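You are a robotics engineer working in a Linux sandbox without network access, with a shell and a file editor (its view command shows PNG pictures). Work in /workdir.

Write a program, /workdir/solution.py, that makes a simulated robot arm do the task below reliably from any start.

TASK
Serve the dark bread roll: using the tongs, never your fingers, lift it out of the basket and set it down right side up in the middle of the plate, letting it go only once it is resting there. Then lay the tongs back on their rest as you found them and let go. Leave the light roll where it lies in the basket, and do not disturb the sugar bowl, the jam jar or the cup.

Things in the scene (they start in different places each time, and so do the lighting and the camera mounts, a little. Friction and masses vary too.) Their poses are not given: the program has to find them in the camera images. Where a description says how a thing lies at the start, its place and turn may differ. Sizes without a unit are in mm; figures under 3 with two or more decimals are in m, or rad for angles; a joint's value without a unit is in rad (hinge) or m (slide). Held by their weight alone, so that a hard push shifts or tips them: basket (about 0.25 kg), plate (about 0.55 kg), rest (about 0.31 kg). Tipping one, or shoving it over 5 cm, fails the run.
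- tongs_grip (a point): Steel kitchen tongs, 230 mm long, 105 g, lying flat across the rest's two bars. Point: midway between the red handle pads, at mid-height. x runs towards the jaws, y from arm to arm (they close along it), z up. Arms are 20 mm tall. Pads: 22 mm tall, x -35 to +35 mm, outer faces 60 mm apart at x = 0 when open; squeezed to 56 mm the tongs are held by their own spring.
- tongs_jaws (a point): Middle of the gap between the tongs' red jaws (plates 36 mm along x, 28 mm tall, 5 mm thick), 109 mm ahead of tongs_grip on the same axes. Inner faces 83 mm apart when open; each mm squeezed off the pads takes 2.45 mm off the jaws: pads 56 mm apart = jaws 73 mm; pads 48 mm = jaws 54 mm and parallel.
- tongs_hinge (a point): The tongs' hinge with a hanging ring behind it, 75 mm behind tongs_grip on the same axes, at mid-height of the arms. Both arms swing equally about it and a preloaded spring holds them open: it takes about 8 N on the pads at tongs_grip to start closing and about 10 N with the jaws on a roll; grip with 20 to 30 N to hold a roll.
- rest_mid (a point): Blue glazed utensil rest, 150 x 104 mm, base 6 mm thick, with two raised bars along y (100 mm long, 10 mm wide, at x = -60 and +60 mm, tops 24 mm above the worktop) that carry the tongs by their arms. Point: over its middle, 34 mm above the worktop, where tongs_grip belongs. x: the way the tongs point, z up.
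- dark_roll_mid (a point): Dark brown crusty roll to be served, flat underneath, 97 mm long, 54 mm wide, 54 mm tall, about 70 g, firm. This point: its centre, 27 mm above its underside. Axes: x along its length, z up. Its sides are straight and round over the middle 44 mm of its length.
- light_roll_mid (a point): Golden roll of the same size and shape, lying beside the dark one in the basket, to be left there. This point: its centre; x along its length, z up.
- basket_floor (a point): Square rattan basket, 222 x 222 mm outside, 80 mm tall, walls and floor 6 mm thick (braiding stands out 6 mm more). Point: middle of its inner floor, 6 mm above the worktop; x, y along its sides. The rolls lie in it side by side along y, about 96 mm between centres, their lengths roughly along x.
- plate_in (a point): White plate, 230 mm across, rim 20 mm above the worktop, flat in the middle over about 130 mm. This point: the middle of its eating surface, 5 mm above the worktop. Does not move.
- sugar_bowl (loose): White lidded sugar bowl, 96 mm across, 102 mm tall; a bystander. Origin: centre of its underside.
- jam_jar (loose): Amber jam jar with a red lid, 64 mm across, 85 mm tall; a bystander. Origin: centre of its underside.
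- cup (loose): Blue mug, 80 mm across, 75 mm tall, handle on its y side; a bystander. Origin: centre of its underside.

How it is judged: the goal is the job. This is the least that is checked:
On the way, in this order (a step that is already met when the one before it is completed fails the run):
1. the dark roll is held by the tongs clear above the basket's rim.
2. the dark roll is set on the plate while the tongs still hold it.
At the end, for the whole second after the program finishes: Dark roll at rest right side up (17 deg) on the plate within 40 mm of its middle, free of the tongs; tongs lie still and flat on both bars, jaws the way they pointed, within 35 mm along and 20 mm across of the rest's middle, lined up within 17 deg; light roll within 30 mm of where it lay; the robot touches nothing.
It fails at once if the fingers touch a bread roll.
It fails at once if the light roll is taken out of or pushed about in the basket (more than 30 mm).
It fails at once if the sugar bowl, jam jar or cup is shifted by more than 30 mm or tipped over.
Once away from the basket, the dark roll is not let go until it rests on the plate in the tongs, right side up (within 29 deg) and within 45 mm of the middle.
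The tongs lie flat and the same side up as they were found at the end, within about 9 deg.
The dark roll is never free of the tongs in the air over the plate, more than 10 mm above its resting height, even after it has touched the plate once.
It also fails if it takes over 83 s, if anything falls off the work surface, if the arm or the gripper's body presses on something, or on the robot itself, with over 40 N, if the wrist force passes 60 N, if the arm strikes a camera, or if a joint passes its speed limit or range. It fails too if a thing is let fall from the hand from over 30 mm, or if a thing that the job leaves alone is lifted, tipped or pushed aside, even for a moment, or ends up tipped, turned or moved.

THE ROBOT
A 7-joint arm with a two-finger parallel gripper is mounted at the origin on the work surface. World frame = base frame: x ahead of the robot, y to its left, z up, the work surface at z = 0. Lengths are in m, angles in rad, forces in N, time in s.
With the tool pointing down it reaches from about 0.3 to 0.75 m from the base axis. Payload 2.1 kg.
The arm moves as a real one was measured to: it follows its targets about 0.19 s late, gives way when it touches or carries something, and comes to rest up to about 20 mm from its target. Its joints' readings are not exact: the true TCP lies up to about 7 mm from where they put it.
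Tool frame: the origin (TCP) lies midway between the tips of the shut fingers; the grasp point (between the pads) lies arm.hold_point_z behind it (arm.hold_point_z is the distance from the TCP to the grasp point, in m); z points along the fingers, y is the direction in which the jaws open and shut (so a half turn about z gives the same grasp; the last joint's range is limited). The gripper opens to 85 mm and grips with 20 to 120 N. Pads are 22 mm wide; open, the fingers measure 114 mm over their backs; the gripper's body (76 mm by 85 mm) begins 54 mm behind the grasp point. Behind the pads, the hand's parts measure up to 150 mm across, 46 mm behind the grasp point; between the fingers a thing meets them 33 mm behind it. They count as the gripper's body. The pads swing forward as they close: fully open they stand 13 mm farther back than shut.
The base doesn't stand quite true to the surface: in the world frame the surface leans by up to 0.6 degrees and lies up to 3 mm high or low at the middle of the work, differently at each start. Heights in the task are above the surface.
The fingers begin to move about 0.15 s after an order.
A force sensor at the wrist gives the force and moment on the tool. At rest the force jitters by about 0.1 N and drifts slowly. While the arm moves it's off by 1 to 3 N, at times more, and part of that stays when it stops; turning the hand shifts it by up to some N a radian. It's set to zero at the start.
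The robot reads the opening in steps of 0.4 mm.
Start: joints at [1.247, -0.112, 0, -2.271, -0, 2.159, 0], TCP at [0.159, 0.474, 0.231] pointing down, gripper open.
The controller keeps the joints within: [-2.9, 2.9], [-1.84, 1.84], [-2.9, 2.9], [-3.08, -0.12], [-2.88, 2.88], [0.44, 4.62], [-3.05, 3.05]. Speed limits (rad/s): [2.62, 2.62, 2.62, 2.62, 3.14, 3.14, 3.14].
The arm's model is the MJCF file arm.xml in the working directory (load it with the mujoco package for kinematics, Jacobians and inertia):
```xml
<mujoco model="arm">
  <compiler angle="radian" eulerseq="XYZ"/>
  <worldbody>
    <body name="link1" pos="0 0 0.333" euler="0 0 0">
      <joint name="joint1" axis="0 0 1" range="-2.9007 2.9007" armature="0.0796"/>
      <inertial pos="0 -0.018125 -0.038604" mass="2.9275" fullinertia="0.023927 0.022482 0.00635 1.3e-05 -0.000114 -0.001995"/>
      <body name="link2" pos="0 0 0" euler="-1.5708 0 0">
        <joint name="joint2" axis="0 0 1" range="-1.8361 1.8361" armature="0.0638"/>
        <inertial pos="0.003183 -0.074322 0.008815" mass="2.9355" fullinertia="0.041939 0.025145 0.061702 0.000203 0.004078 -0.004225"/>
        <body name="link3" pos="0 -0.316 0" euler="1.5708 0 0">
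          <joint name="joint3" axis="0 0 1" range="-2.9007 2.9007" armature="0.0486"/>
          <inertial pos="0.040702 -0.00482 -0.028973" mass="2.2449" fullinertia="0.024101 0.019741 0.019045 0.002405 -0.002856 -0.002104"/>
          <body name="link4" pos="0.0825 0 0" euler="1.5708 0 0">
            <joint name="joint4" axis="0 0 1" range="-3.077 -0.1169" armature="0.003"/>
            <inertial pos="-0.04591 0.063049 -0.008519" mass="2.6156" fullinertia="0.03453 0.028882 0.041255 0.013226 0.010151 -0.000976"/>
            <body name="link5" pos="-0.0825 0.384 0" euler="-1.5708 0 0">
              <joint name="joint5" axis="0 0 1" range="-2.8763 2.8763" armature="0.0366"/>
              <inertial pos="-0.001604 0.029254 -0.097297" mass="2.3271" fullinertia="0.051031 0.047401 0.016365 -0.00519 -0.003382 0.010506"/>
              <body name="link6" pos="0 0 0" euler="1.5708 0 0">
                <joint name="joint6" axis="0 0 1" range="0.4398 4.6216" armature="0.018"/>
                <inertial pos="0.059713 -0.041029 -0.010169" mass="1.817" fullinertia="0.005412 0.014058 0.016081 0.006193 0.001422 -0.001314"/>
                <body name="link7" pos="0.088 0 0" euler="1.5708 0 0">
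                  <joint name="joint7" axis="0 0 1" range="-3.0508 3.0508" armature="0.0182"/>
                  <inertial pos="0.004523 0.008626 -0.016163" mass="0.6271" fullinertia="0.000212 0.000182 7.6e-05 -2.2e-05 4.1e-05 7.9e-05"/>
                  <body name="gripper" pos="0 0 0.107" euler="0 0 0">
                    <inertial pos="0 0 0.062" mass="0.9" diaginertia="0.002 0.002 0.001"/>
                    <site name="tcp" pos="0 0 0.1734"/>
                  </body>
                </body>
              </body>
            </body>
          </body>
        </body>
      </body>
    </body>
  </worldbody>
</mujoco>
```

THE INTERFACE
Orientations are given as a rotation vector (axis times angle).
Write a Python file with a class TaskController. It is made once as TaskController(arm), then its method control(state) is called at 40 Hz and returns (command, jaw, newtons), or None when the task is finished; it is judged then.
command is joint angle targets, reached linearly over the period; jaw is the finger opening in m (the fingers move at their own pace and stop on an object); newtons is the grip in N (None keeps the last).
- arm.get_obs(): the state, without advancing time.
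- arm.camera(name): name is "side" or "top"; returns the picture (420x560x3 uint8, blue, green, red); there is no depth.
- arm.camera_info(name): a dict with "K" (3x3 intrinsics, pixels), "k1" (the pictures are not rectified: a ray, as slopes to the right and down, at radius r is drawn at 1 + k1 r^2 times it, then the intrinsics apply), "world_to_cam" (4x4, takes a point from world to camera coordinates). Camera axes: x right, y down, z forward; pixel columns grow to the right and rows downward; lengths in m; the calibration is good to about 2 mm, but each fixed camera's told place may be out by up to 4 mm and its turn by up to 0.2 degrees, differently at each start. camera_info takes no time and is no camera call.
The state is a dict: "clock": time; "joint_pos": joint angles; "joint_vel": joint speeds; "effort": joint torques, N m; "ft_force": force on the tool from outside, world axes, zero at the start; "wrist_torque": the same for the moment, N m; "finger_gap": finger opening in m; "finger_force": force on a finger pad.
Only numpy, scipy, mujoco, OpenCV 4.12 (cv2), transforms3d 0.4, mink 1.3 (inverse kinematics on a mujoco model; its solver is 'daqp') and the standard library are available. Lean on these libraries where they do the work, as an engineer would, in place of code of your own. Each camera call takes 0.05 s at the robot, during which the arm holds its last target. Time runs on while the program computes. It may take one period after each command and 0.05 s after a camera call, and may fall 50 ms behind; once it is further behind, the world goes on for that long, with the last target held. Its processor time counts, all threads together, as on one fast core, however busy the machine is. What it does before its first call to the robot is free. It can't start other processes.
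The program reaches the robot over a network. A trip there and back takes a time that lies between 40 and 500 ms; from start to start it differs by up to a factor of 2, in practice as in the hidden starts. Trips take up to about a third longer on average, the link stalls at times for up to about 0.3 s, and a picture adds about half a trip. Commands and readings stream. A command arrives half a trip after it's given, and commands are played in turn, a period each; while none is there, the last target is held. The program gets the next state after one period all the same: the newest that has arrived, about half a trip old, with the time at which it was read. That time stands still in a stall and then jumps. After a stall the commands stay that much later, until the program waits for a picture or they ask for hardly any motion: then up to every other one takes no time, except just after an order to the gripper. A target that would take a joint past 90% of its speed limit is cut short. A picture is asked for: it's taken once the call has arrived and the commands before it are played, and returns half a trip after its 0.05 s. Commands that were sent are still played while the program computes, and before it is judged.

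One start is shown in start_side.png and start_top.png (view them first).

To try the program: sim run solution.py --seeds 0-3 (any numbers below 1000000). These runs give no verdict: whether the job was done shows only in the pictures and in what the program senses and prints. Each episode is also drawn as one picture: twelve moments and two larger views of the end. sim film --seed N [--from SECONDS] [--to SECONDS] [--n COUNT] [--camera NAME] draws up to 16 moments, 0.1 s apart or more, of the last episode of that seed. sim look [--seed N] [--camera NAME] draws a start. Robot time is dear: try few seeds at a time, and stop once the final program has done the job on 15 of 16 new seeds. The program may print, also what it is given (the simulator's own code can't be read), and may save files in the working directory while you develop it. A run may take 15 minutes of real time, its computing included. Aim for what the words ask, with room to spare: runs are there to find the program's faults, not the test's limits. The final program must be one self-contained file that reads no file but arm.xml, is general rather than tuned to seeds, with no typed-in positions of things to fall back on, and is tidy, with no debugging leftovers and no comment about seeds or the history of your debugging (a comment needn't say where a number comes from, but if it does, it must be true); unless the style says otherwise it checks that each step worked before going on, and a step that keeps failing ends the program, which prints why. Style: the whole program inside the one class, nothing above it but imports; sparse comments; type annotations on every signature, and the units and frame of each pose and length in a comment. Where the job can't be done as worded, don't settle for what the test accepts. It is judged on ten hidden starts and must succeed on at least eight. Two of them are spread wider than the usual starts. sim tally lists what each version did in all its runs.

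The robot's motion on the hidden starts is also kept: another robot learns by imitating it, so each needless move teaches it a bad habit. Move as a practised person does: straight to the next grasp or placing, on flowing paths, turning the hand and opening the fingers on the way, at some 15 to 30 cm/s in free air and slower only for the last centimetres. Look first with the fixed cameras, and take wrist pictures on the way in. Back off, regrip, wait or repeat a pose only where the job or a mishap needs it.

View /workdir/start_side.png

View /workdir/start_top.png

```bash
cd /workdir; ls -la; sim --help; sim run --help; sim look --help; sim film --help; nproc; python -V
```

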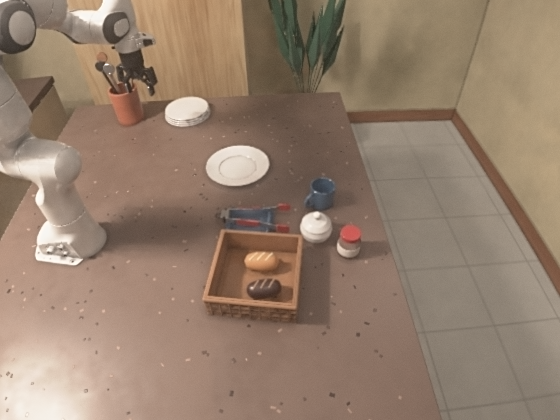

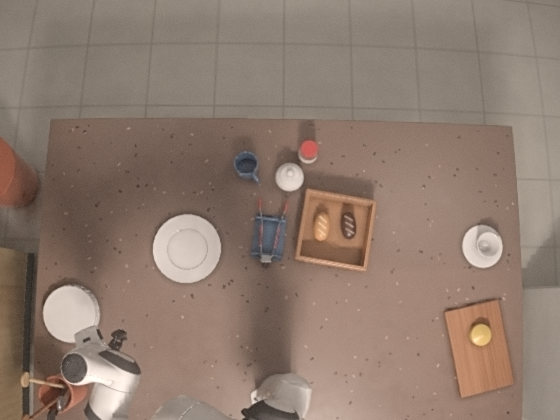

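```text
total 588
drwxr-xr-x  3 agent agent   4096 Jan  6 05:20 .
drwxr-xr-x 23 root  root    4096 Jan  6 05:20 ..
-rw-r--r--  1 agent agent   2521 Jan  1  1970 arm.xml
drwxr-xr-x  2 agent agent   4096 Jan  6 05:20 pics
-rw-r--r--  1 agent agent 287139 Jan  1  1970 start_side.png
-rw-r--r--  1 agent agent 293741 Jan  1  1970 start_top.png
usage: sim [-h] {run,look,film,tally} ...

positional arguments:
  {run,look,film,tally}

options:
  -h, --help            show this help message and exit
usage: sim run [-h] [--seeds SEEDS] [--film] program

positional arguments:
  program

options:
  -h, --help     show this help message and exit
  --seeds SEEDS
  --film
usage: sim look [-h] [--seed SEED] [--camera CAMERA]

options:
  -h, --help       show this help message and exit
  --seed SEED
  --camera CAMERA
usage: sim film [-h] [--seed SEED] [--from START] [--to STOP] [--n N]
                [--camera CAMERA]

options:
  -h, --help       show this help message and exit
  --seed SEED
  --from START
  --to STOP
  --n N
  --camera CAMERA
4
Python 3.13.15
```

```bash
cd /workdir; mkdir -p data; cat > grab.py <<'E'
import numpy as np, pickle, time, os
class TaskController:
    def __init__(s, arm):
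        s.arm=arm
        print([a for a in dir(arm) if not a.startswith('_')], arm.hold_point_z)
    def control(s, st):
        a=s.arm
        d={}
        for n in ('top','side'):
            d[n]=a.camera(n); d[n+'_info']=a.camera_info(n)
            print(a.get_obs()['clock'])
        d['st']=st
        i=len(os.listdir('data'))
        if i==0: print(d['top_info'],d['side_info'],st)
        pickle.dump(d,open(f'data/{i}.pkl','wb'))
        return None
E
time sim run grab.py --seeds 0-0; ls data pics; sim look --seed 1; sim tally
```

```text
seed 0: ran (1.62 s)
  peaks (forces smoothed over 0.04 s; joint_speed as a share of its limit): {'wrist_N': 0.03, 'joint_speed': 0.0}
  printed:
    ['Unreachable', 'camera', 'camera_info', 'get_obs', 'hold_point_z'] 0.0187
    0.125
    0.2667
    {'K': array([[512.23287975,   0.        , 273.22197059],
           [  0.        , 512.23287975, 208.84349041],
           [  0.        ,   0.        ,   1.        ]]), 'k1': -0.18320430395654883, 'world_to_cam': array([[-0.00589009, -0.99997101, -0.00482632,  0.02400903],
           [-0.98683545,  0.00659264, -0.16159311,  0.62527388],
           [ 0.16162024,  0.00381099, -0.98684567,  1.63949752],
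           [ 0.        ,  0.        ,  0.        ,  1.        ]])} {'K': array([[382.2755163 ,   0.        , 277.95412167],
           [  0.        , 382.2755163 , 212.09210473],
           [  0.        ,   0.        ,   1.        ]]), 'k1': -0.10722292277596421, 'world_to_cam': array([[ 0.9997829 , -0.01973738,  0.00667779, -0.62727949],
           [-0.00938053, -0.71253061, -0.70157832,  0.05978143],
           [ 0.01860545,  0.70136337, -0.71256106,  1.14949263],
           [ 0.        ,  0.        ,  0.        ,  1.        ]])} {'clock': 0.0, 'joint_pos': array([ 1.24697400e+00, -1.05898273e-01,  4.96528255e-05, -2.27094396e+00,
           -1.06445046e-07,  2.15921775e+00,  4.90910449e-05]), 'joint_vel': array([-1.60379790e-03, -8.51621819e-04, -1.50116664e-03, -6.26578908e-04,
            7.24347795e-04,  2.19332390e-03, -1.37212636e-05]), 'effort': array([-5.82696057e-02, -2.78448136e+01, -1.55420284e-01,  2.33288414e+01,
            6.58642698e-01,  2.52967856e+00,  1.57716483e-02]), 'ft_force': array([0., 0., 0.]), 'wrist_torque': array([-0.00263777, -0.00170621, -0.00396763]), 'finger_force': 0.0, 'finger_gap': 0.085352}
1 run
data:
0.pkl

pics:
picture: /workdir/pics/look_1.png
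version 1, grab.py: 1 runs, on seeds 0; peak wrist force 0 N, highest fall 0 mm, largest shift of a thing to be left alone 0 mm
The program as it stands hasn't run.

real	0m4.145s
user	0m0.026s
sys	0m0.005s
```

```bash
cd /workdir; sed -i "/print(a.get_obs/d; /print(\[a/d" grab.py; for i in $(seq 1 23); do sim run grab.py --seeds $i-$i | head -1; done; ls data pics; cat > m.py <<'E'
import pickle,cv2,numpy as np
D=[pickle.load(open(f'data/{i}.pkl','rb')) for i in range(24)]
for c in('top','side'):
  for k in range(2):
    ims=[cv2.putText(d[c].copy(),str(i+12*k),(5,25),0,.9,(0,255,255),2) for i,d in enumerate(D[12*k:12*k+12])]
    cv2.imwrite(f'pics/m_{c}{k}.png',np.vstack([np.hstack(ims[r*3:r*3+3]) for r in range(4)]))
E
python m.py
```

View /workdir/pics/m_top0.png

View /workdir/pics/m_side0.png

View /workdir/pics/m_top1.png

```text
seed 1: ran (1.62 s)
seed 2: ran (1.7 s)
seed 3: ran (1.67 s)
seed 4: ran (1.63 s)
seed 5: ran (1.87 s)
seed 6: ran (1.74 s)
seed 7: ran (1.6 s)
seed 8: ran (1.68 s)
seed 9: ran (1.7 s)
seed 10: ran (1.66 s)
seed 11: ran (1.63 s)
seed 12: ran (1.62 s)
seed 13: ran (1.76 s)
seed 14: ran (1.6 s)
seed 15: ran (1.79 s)
seed 16: ran (1.64 s)
seed 17: ran (1.71 s)
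seed 18: ran (1.72 s)
seed 19: ran (1.88 s)
seed 20: ran (1.76 s)
seed 21: ran (1.62 s)
seed 22: ran (1.59 s)
seed 23: ran (1.77 s)
data:
0.pkl
1.pkl
10.pkl
11.pkl
12.pkl
13.pkl
14.pkl
15.pkl
16.pkl
17.pkl
18.pkl
19.pkl
2.pkl
20.pkl
21.pkl
22.pkl
23.pkl
3.pkl
4.pkl
5.pkl
6.pkl
7.pkl
8.pkl
9.pkl

pics:
look_1.png
```

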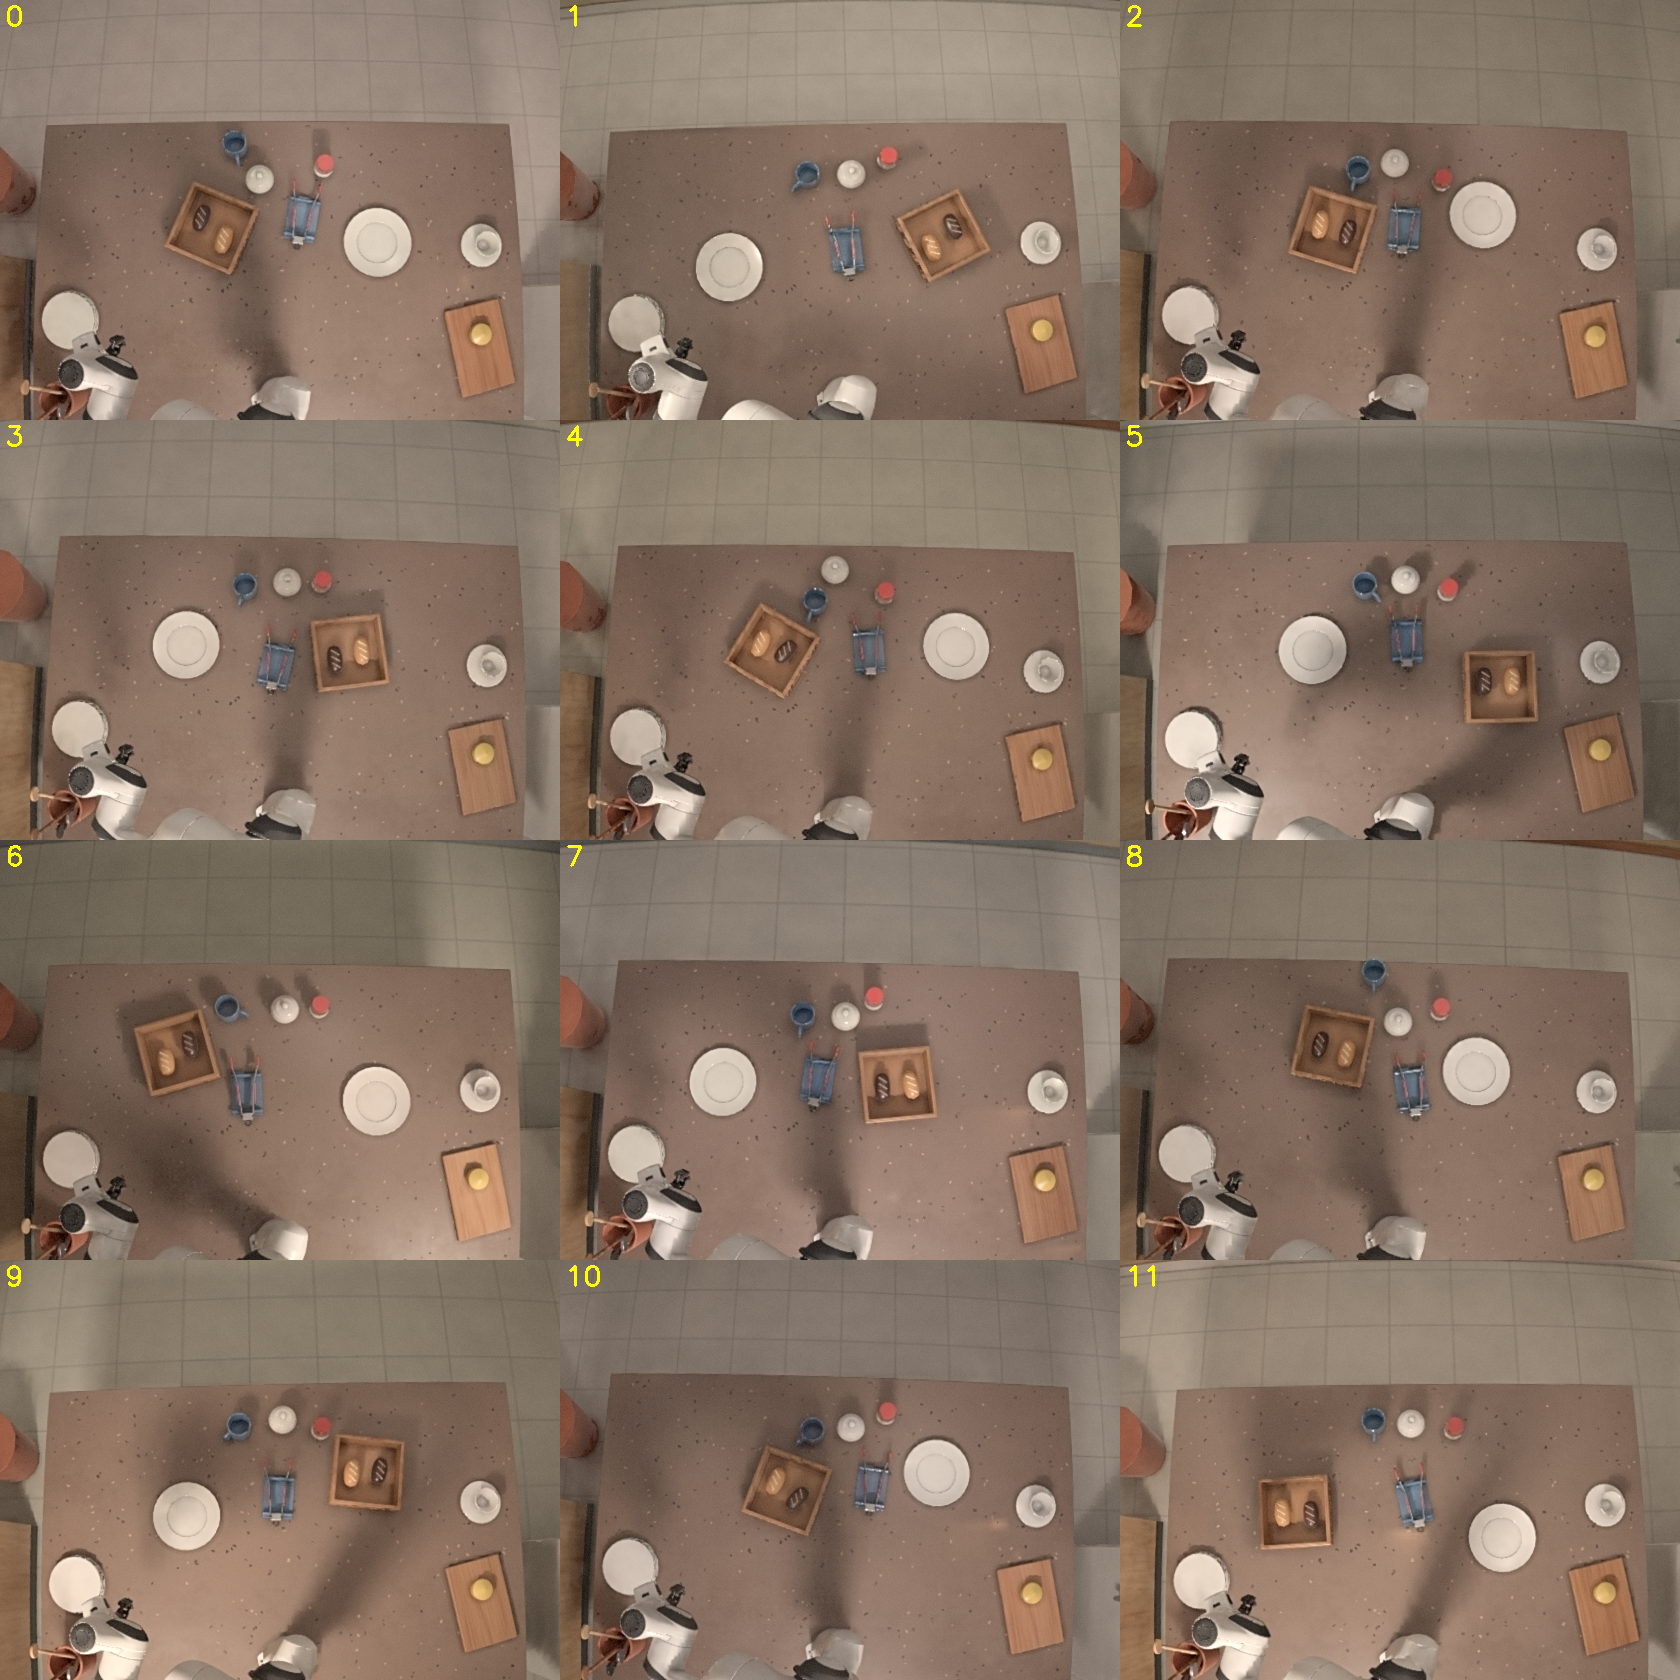

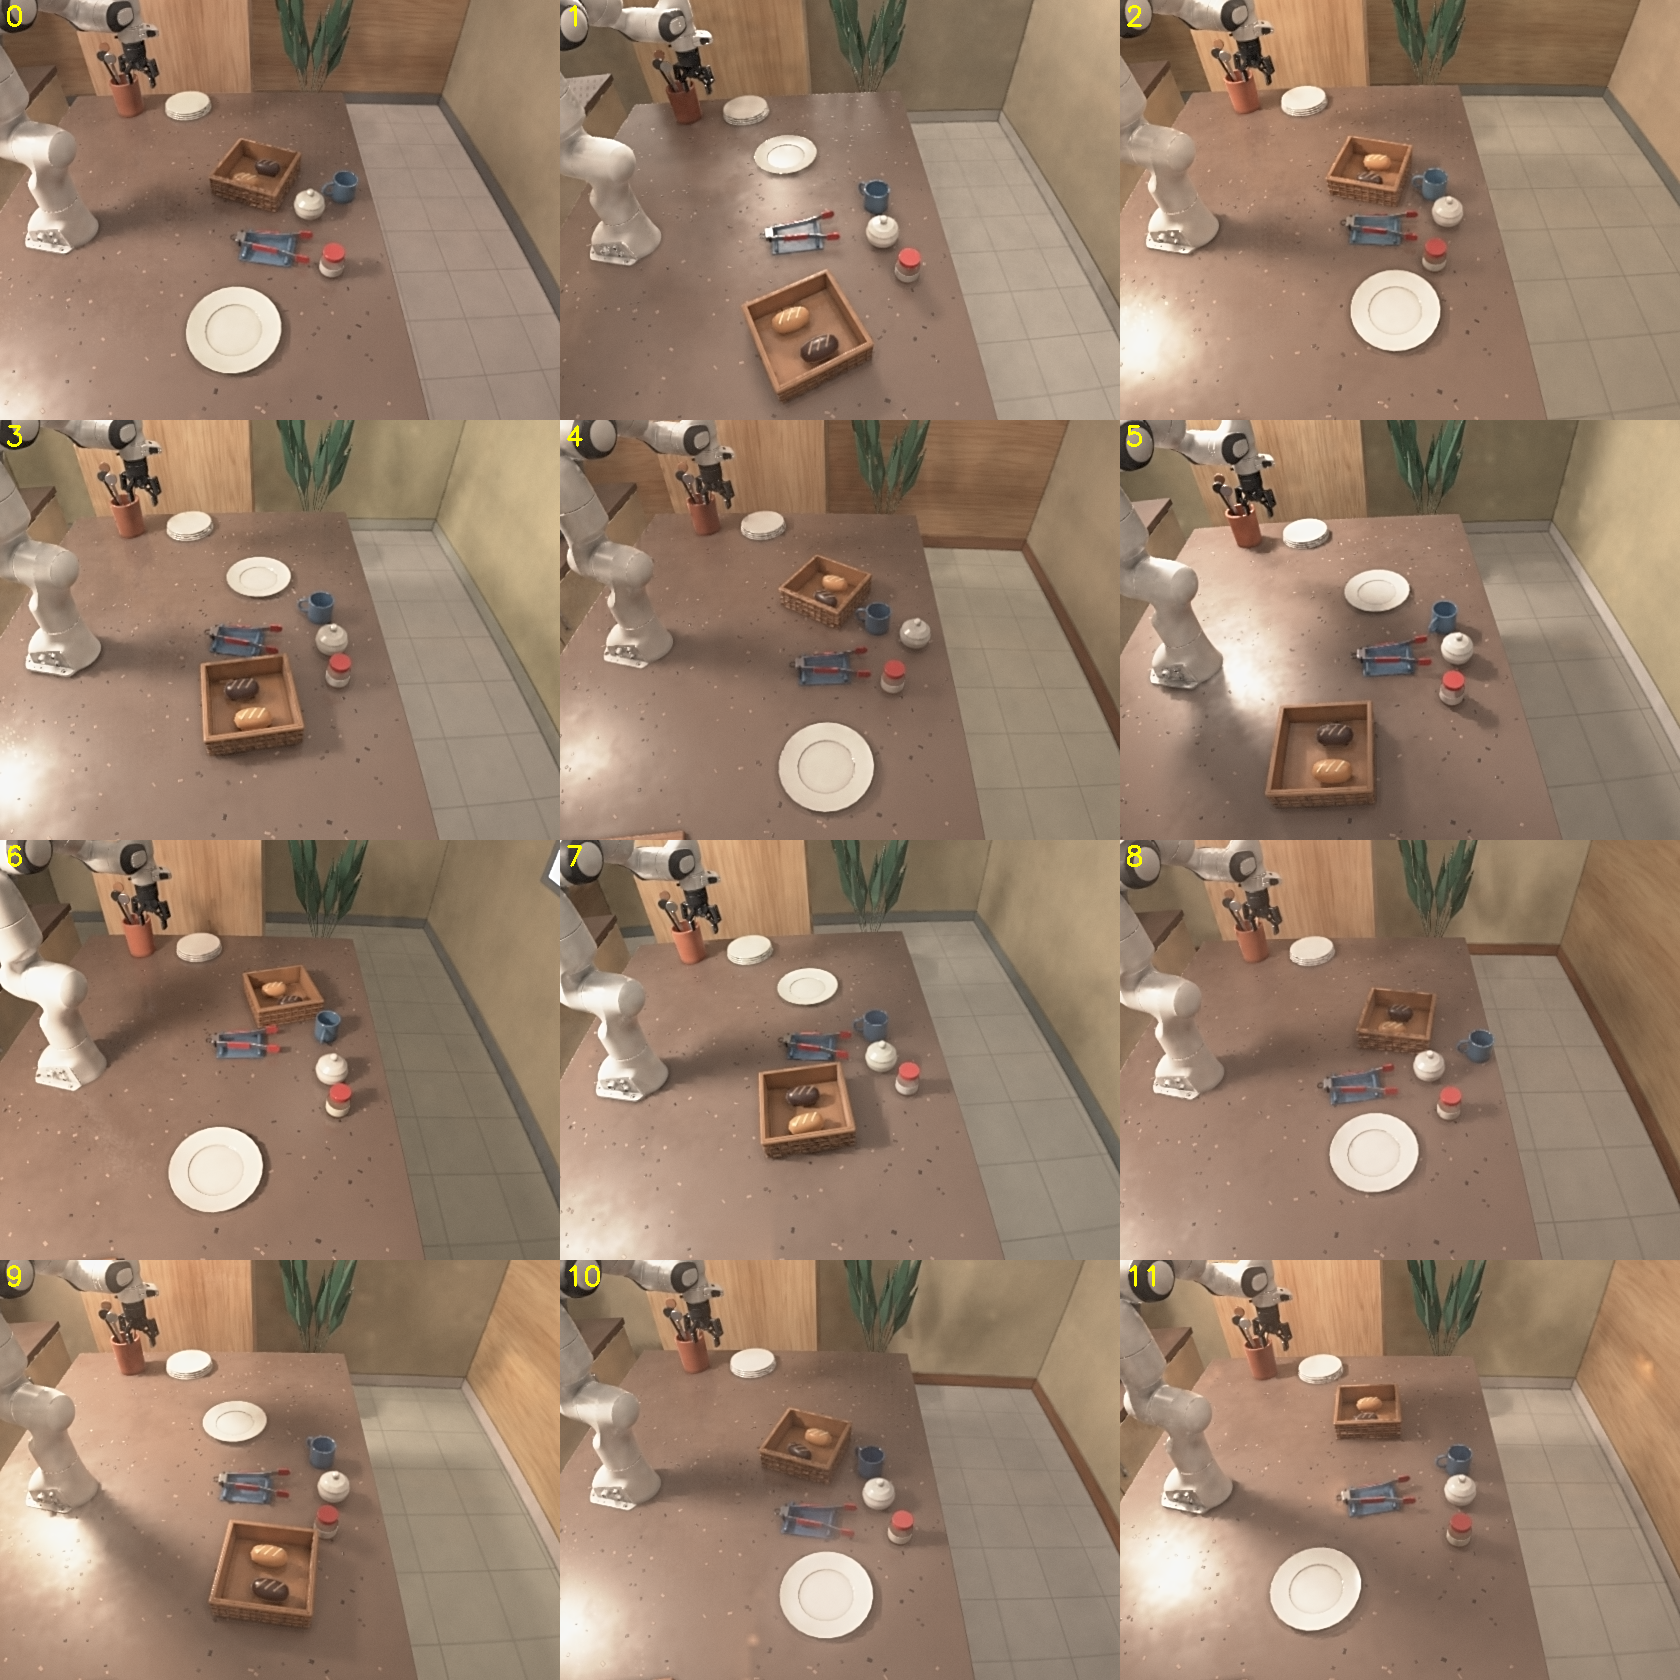

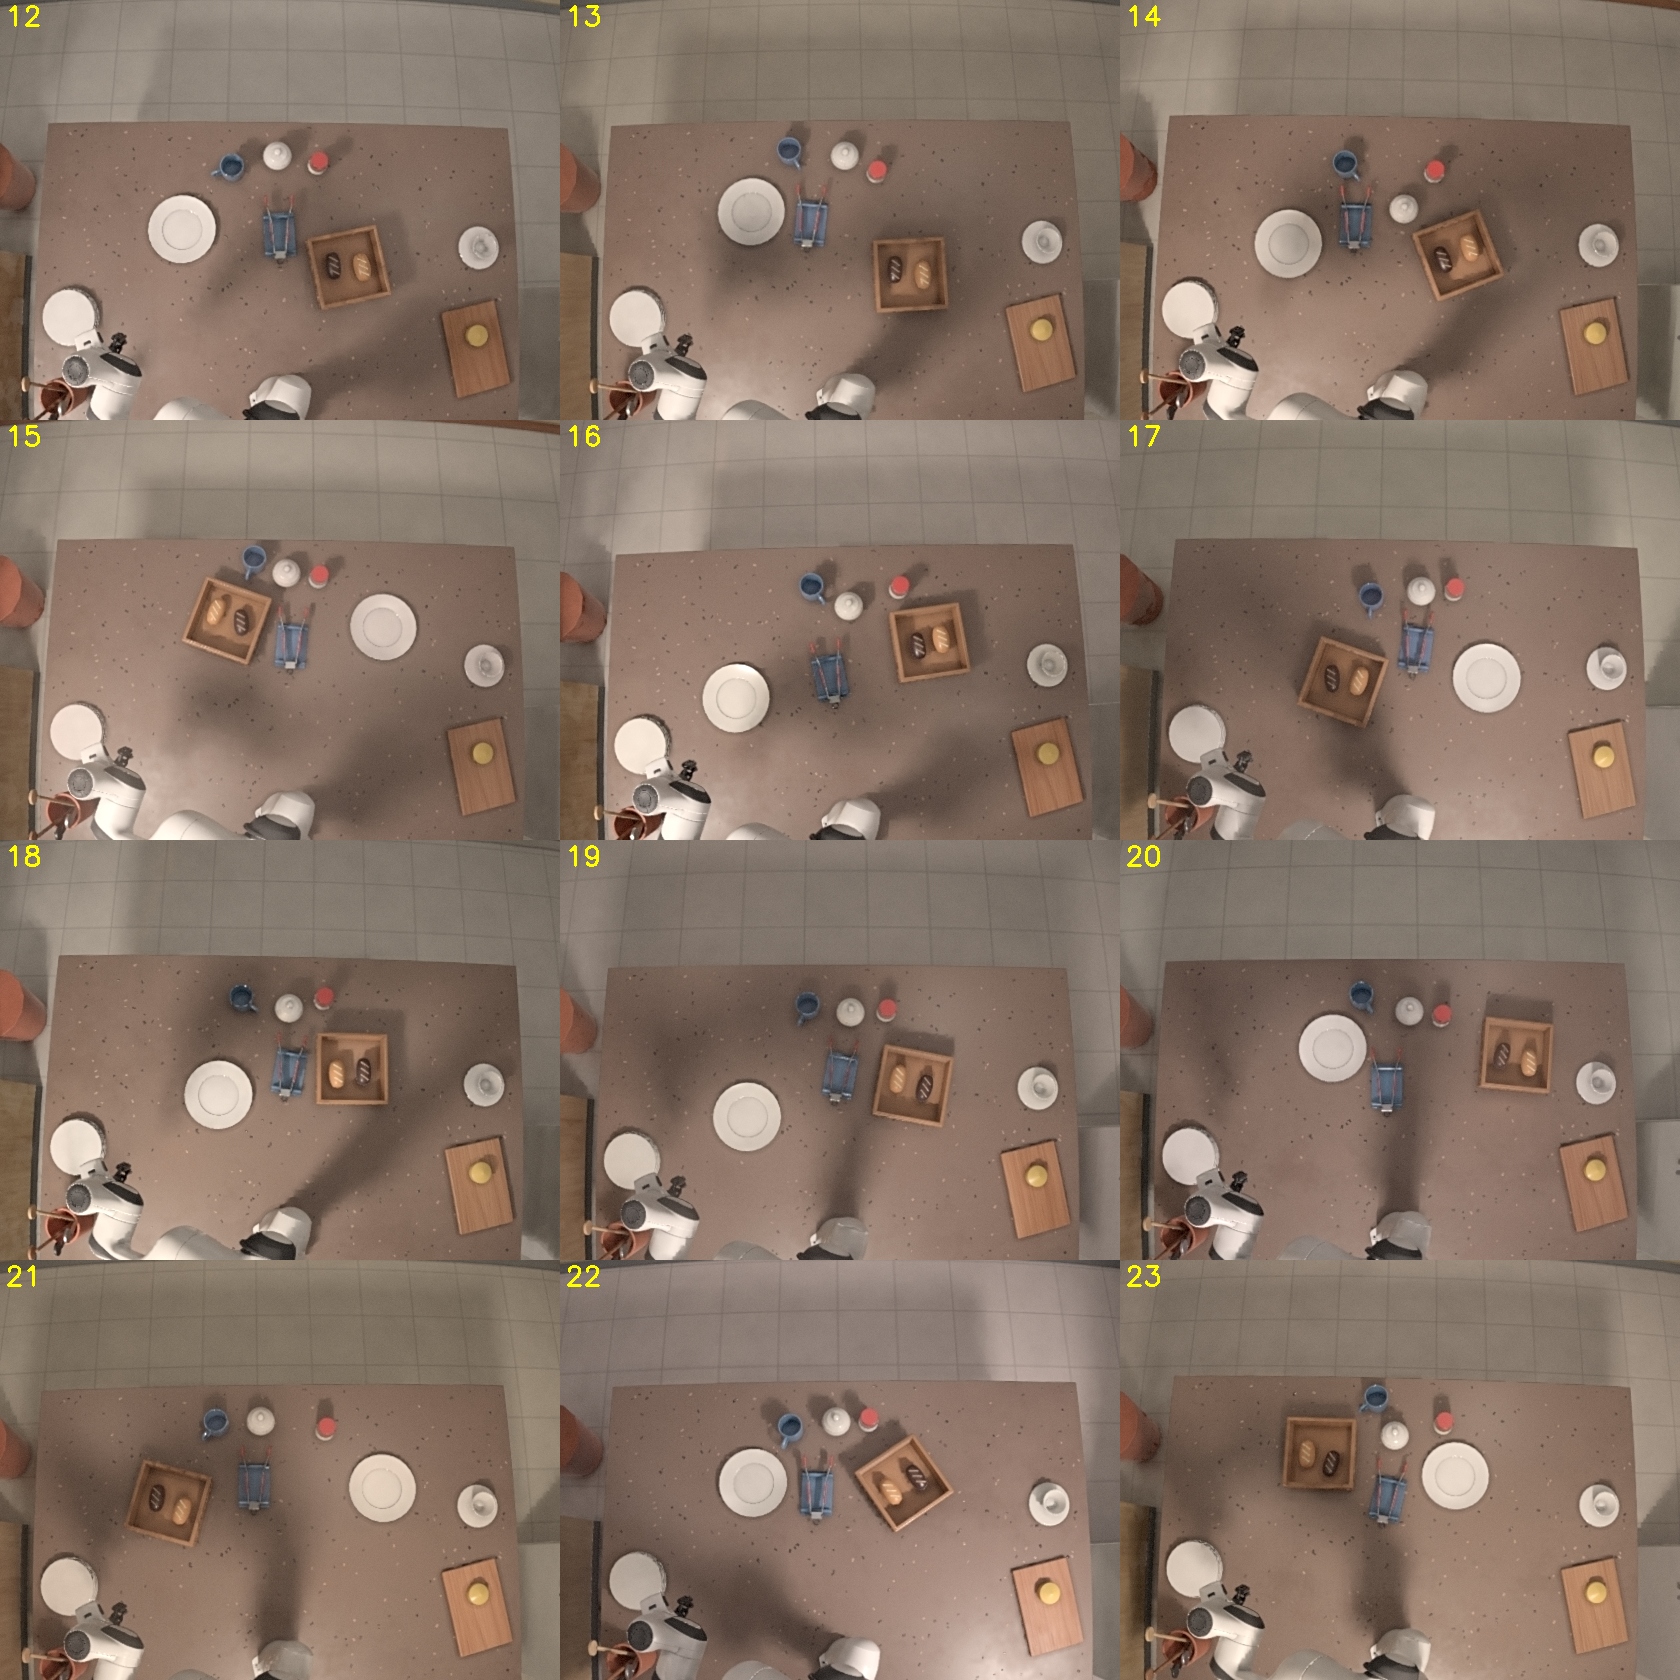

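```bash
cd /workdir; cat > u.py <<'E'
import pickle,cv2,numpy as np
def load(i): return pickle.load(open(f'data/{i}.pkl','rb'))
def proj(info,P):
    T=info['world_to_cam'];c=P@T[:3,:3].T+T[:3,3];r=c[...,:2]/c[...,2:]
    r=r*(1+info['k1']*(r**2).sum(-1,keepdims=True));K=info['K']
    return r*[K[0,0],K[1,1]]+K[:2,2]
def ortho(im,info,z,x0,x1,y0,y1,res):
    X,Y=np.meshgrid(np.arange(x1,x0,-res),np.arange(y1,y0,-res),indexing='ij')
    uv=proj(info,np.stack([X,Y,X*0+z],-1)).astype('f4')
    return cv2.remap(im,uv,None,cv2.INTER_CUBIC)
E
cat > m.py <<'E'
from u import *
rows=[]
for i in (0,1,7,10):
    d=load(i)
    rows.append(np.hstack([ortho(d[c],d[c+'_info'],.04,.33,.75,-.42,.42,.001)[:420,:840] for c in('top','side')]))
    for c in('top','side'):
        T=d[c+'_info']['world_to_cam'];print(c,np.linalg.inv(T)[:3,3])
cv2.imwrite('pics/o.png',np.vstack(rows))
E
python m.py
```

View /workdir/pics/o.png

```text
top [0.35220786 0.01363802 1.71908685]
side [ 0.60631726 -0.77599677  0.86521389]
top [0.35129253 0.03397794 1.74122512]
side [ 0.6129794  -0.75614853  0.88156807]
top [0.32610875 0.01066751 1.7225306 ]
side [ 0.58407876 -0.78371856  0.88090333]
top [0.38439447 0.01851391 1.75207953]
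side [ 0.62954737 -0.75747044  0.90317767]
```

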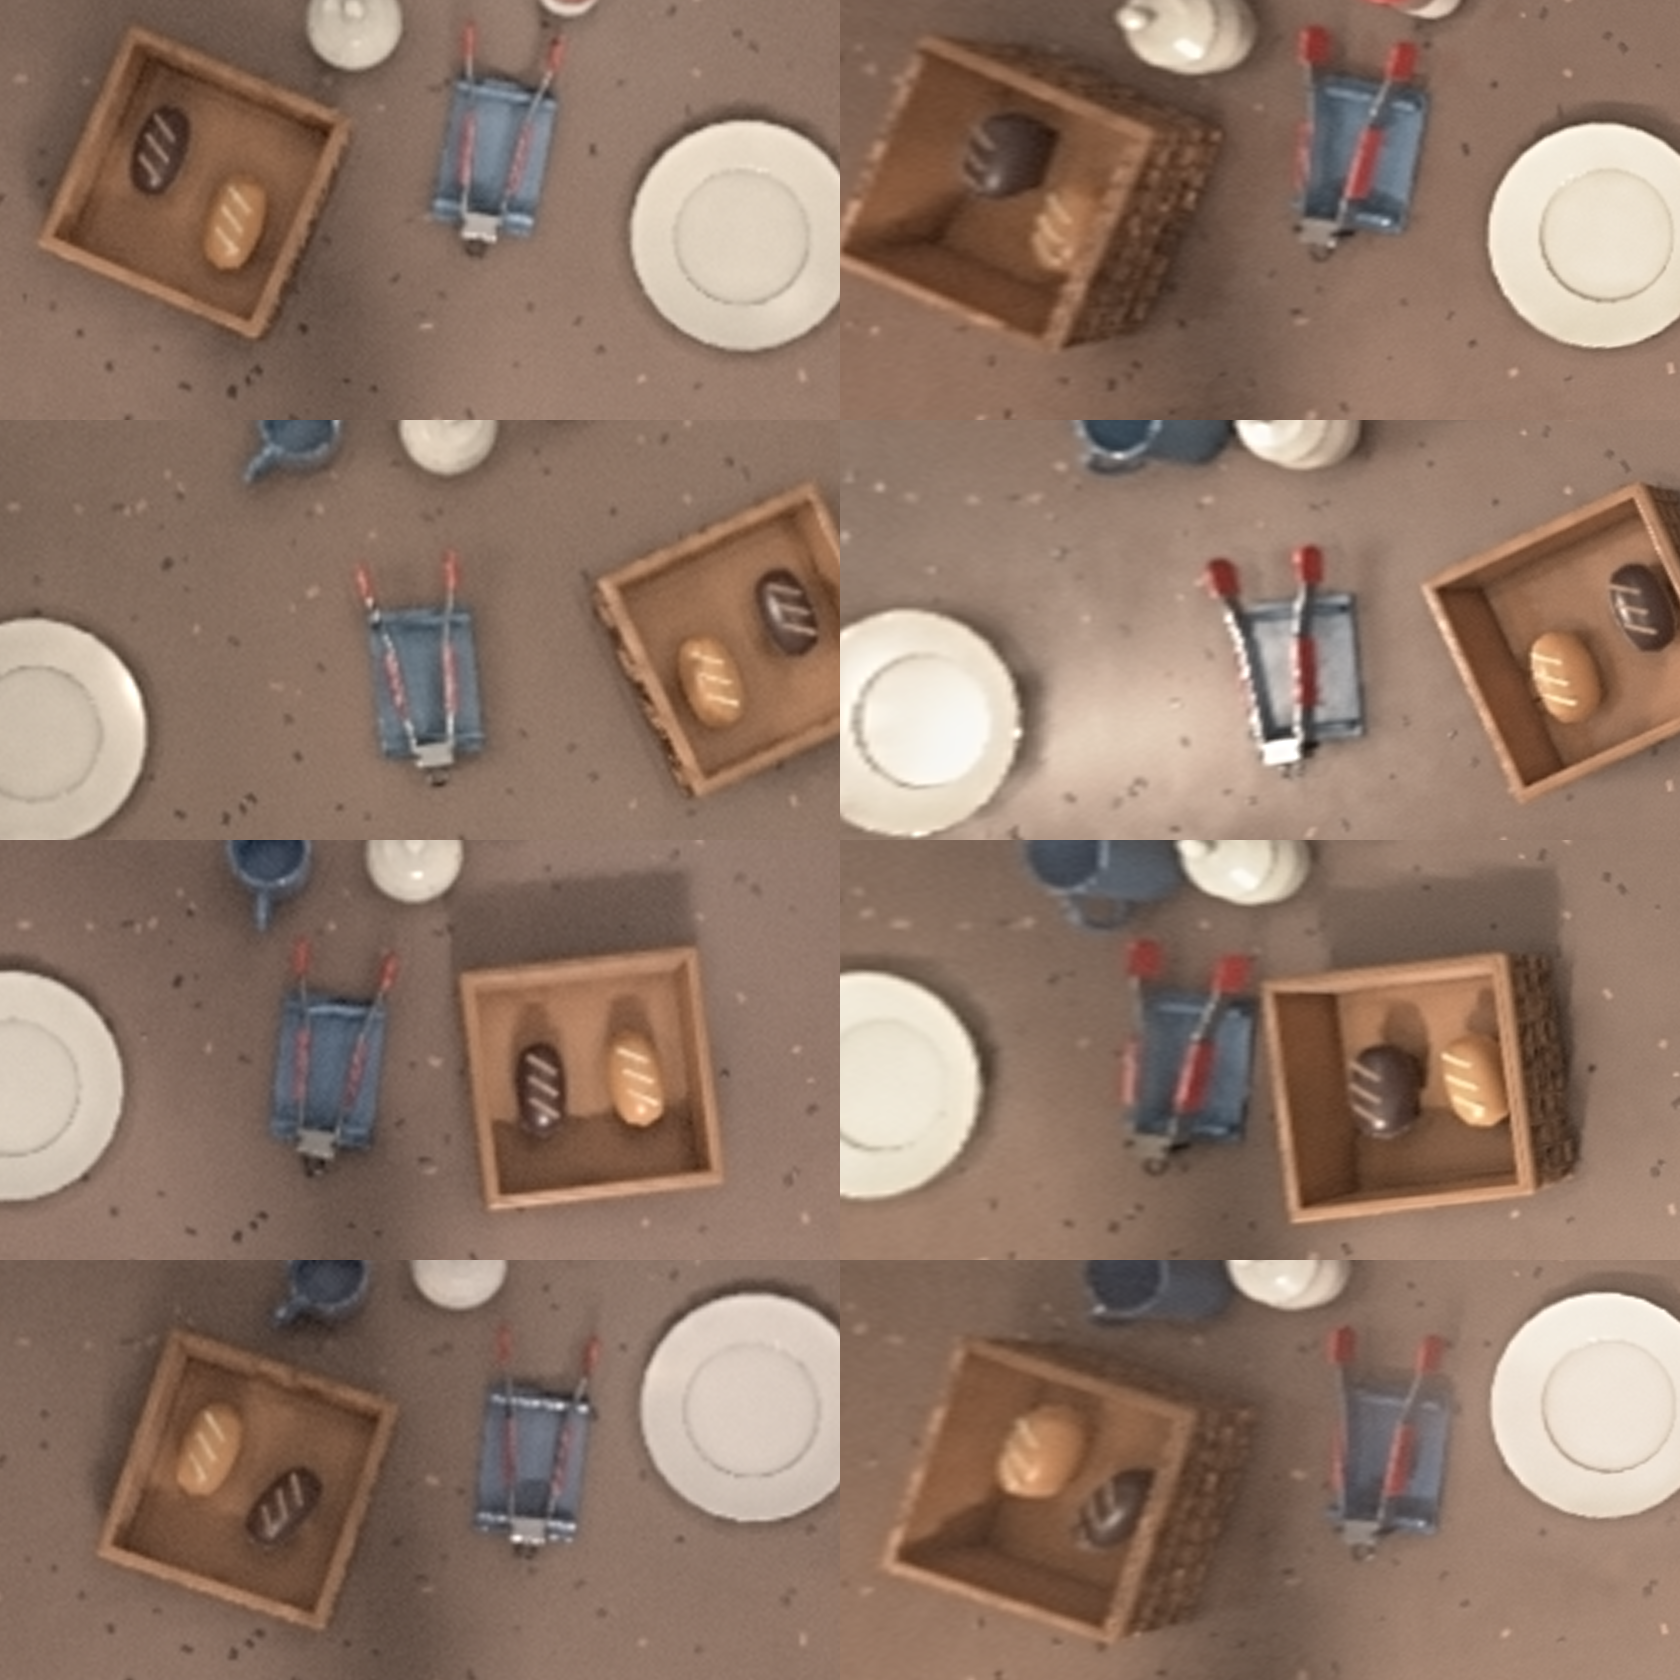

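```bash
cd /workdir; cat > m.py <<'E'
from u import *
rows=[]
for i in (0,1,10,14,20):
    d=load(i);r=[]
    for c in('top','side'):
        o=ortho(d[c],d[c+'_info'],.04,.25,.85,-.5,.5,.002)[:300,:500].astype('f4')+8
        L=np.log(o);b,g,rr=L[...,0],L[...,1],L[...,2]
        if c=='top': r+=[(rr-2*g+b)*400+100,(g-b)*400+60]
        else: r+=[(rr-2*g+b)*300+100]
    rows.append(np.hstack(r))
cv2.imwrite('pics/o.png',np.vstack(rows).clip(0,255))
import mujoco
m=mujoco.MjModel.from_xml_path('arm.xml');dd=mujoco.MjData(m);dd.qpos[:]=d['st']['joint_pos'];mujoco.mj_forward(m,dd);print(dd.site_xmat.reshape(3,3),dd.site_xpos)
cv2.imwrite('pics/h.png',np.hstack([cv2.resize(d['top'][300:420,30:160],None,fx=6,fy=6,interpolation=cv2.INTER_CUBIC),cv2.resize(d['side'][0:120,70:200],None,fx=6,fy=6,interpolation=cv2.INTER_CUBIC)]))
E
python m.py
```

View /workdir/pics/o.png

View /workdir/pics/h.png

```text
[[ 3.18112018e-01  9.48051318e-01 -1.85519199e-03]
 [ 9.48035090e-01 -3.18117427e-01 -5.54712491e-03]
 [-5.84912799e-03  5.81999471e-06 -9.99982894e-01]] [[0.15888049 0.4734109  0.22837284]]
[ WARN:0@0.233] global loadsave.cpp:1063 imwrite_ Unsupported depth image for selected encoder is fallbacked to CV_8U.
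```

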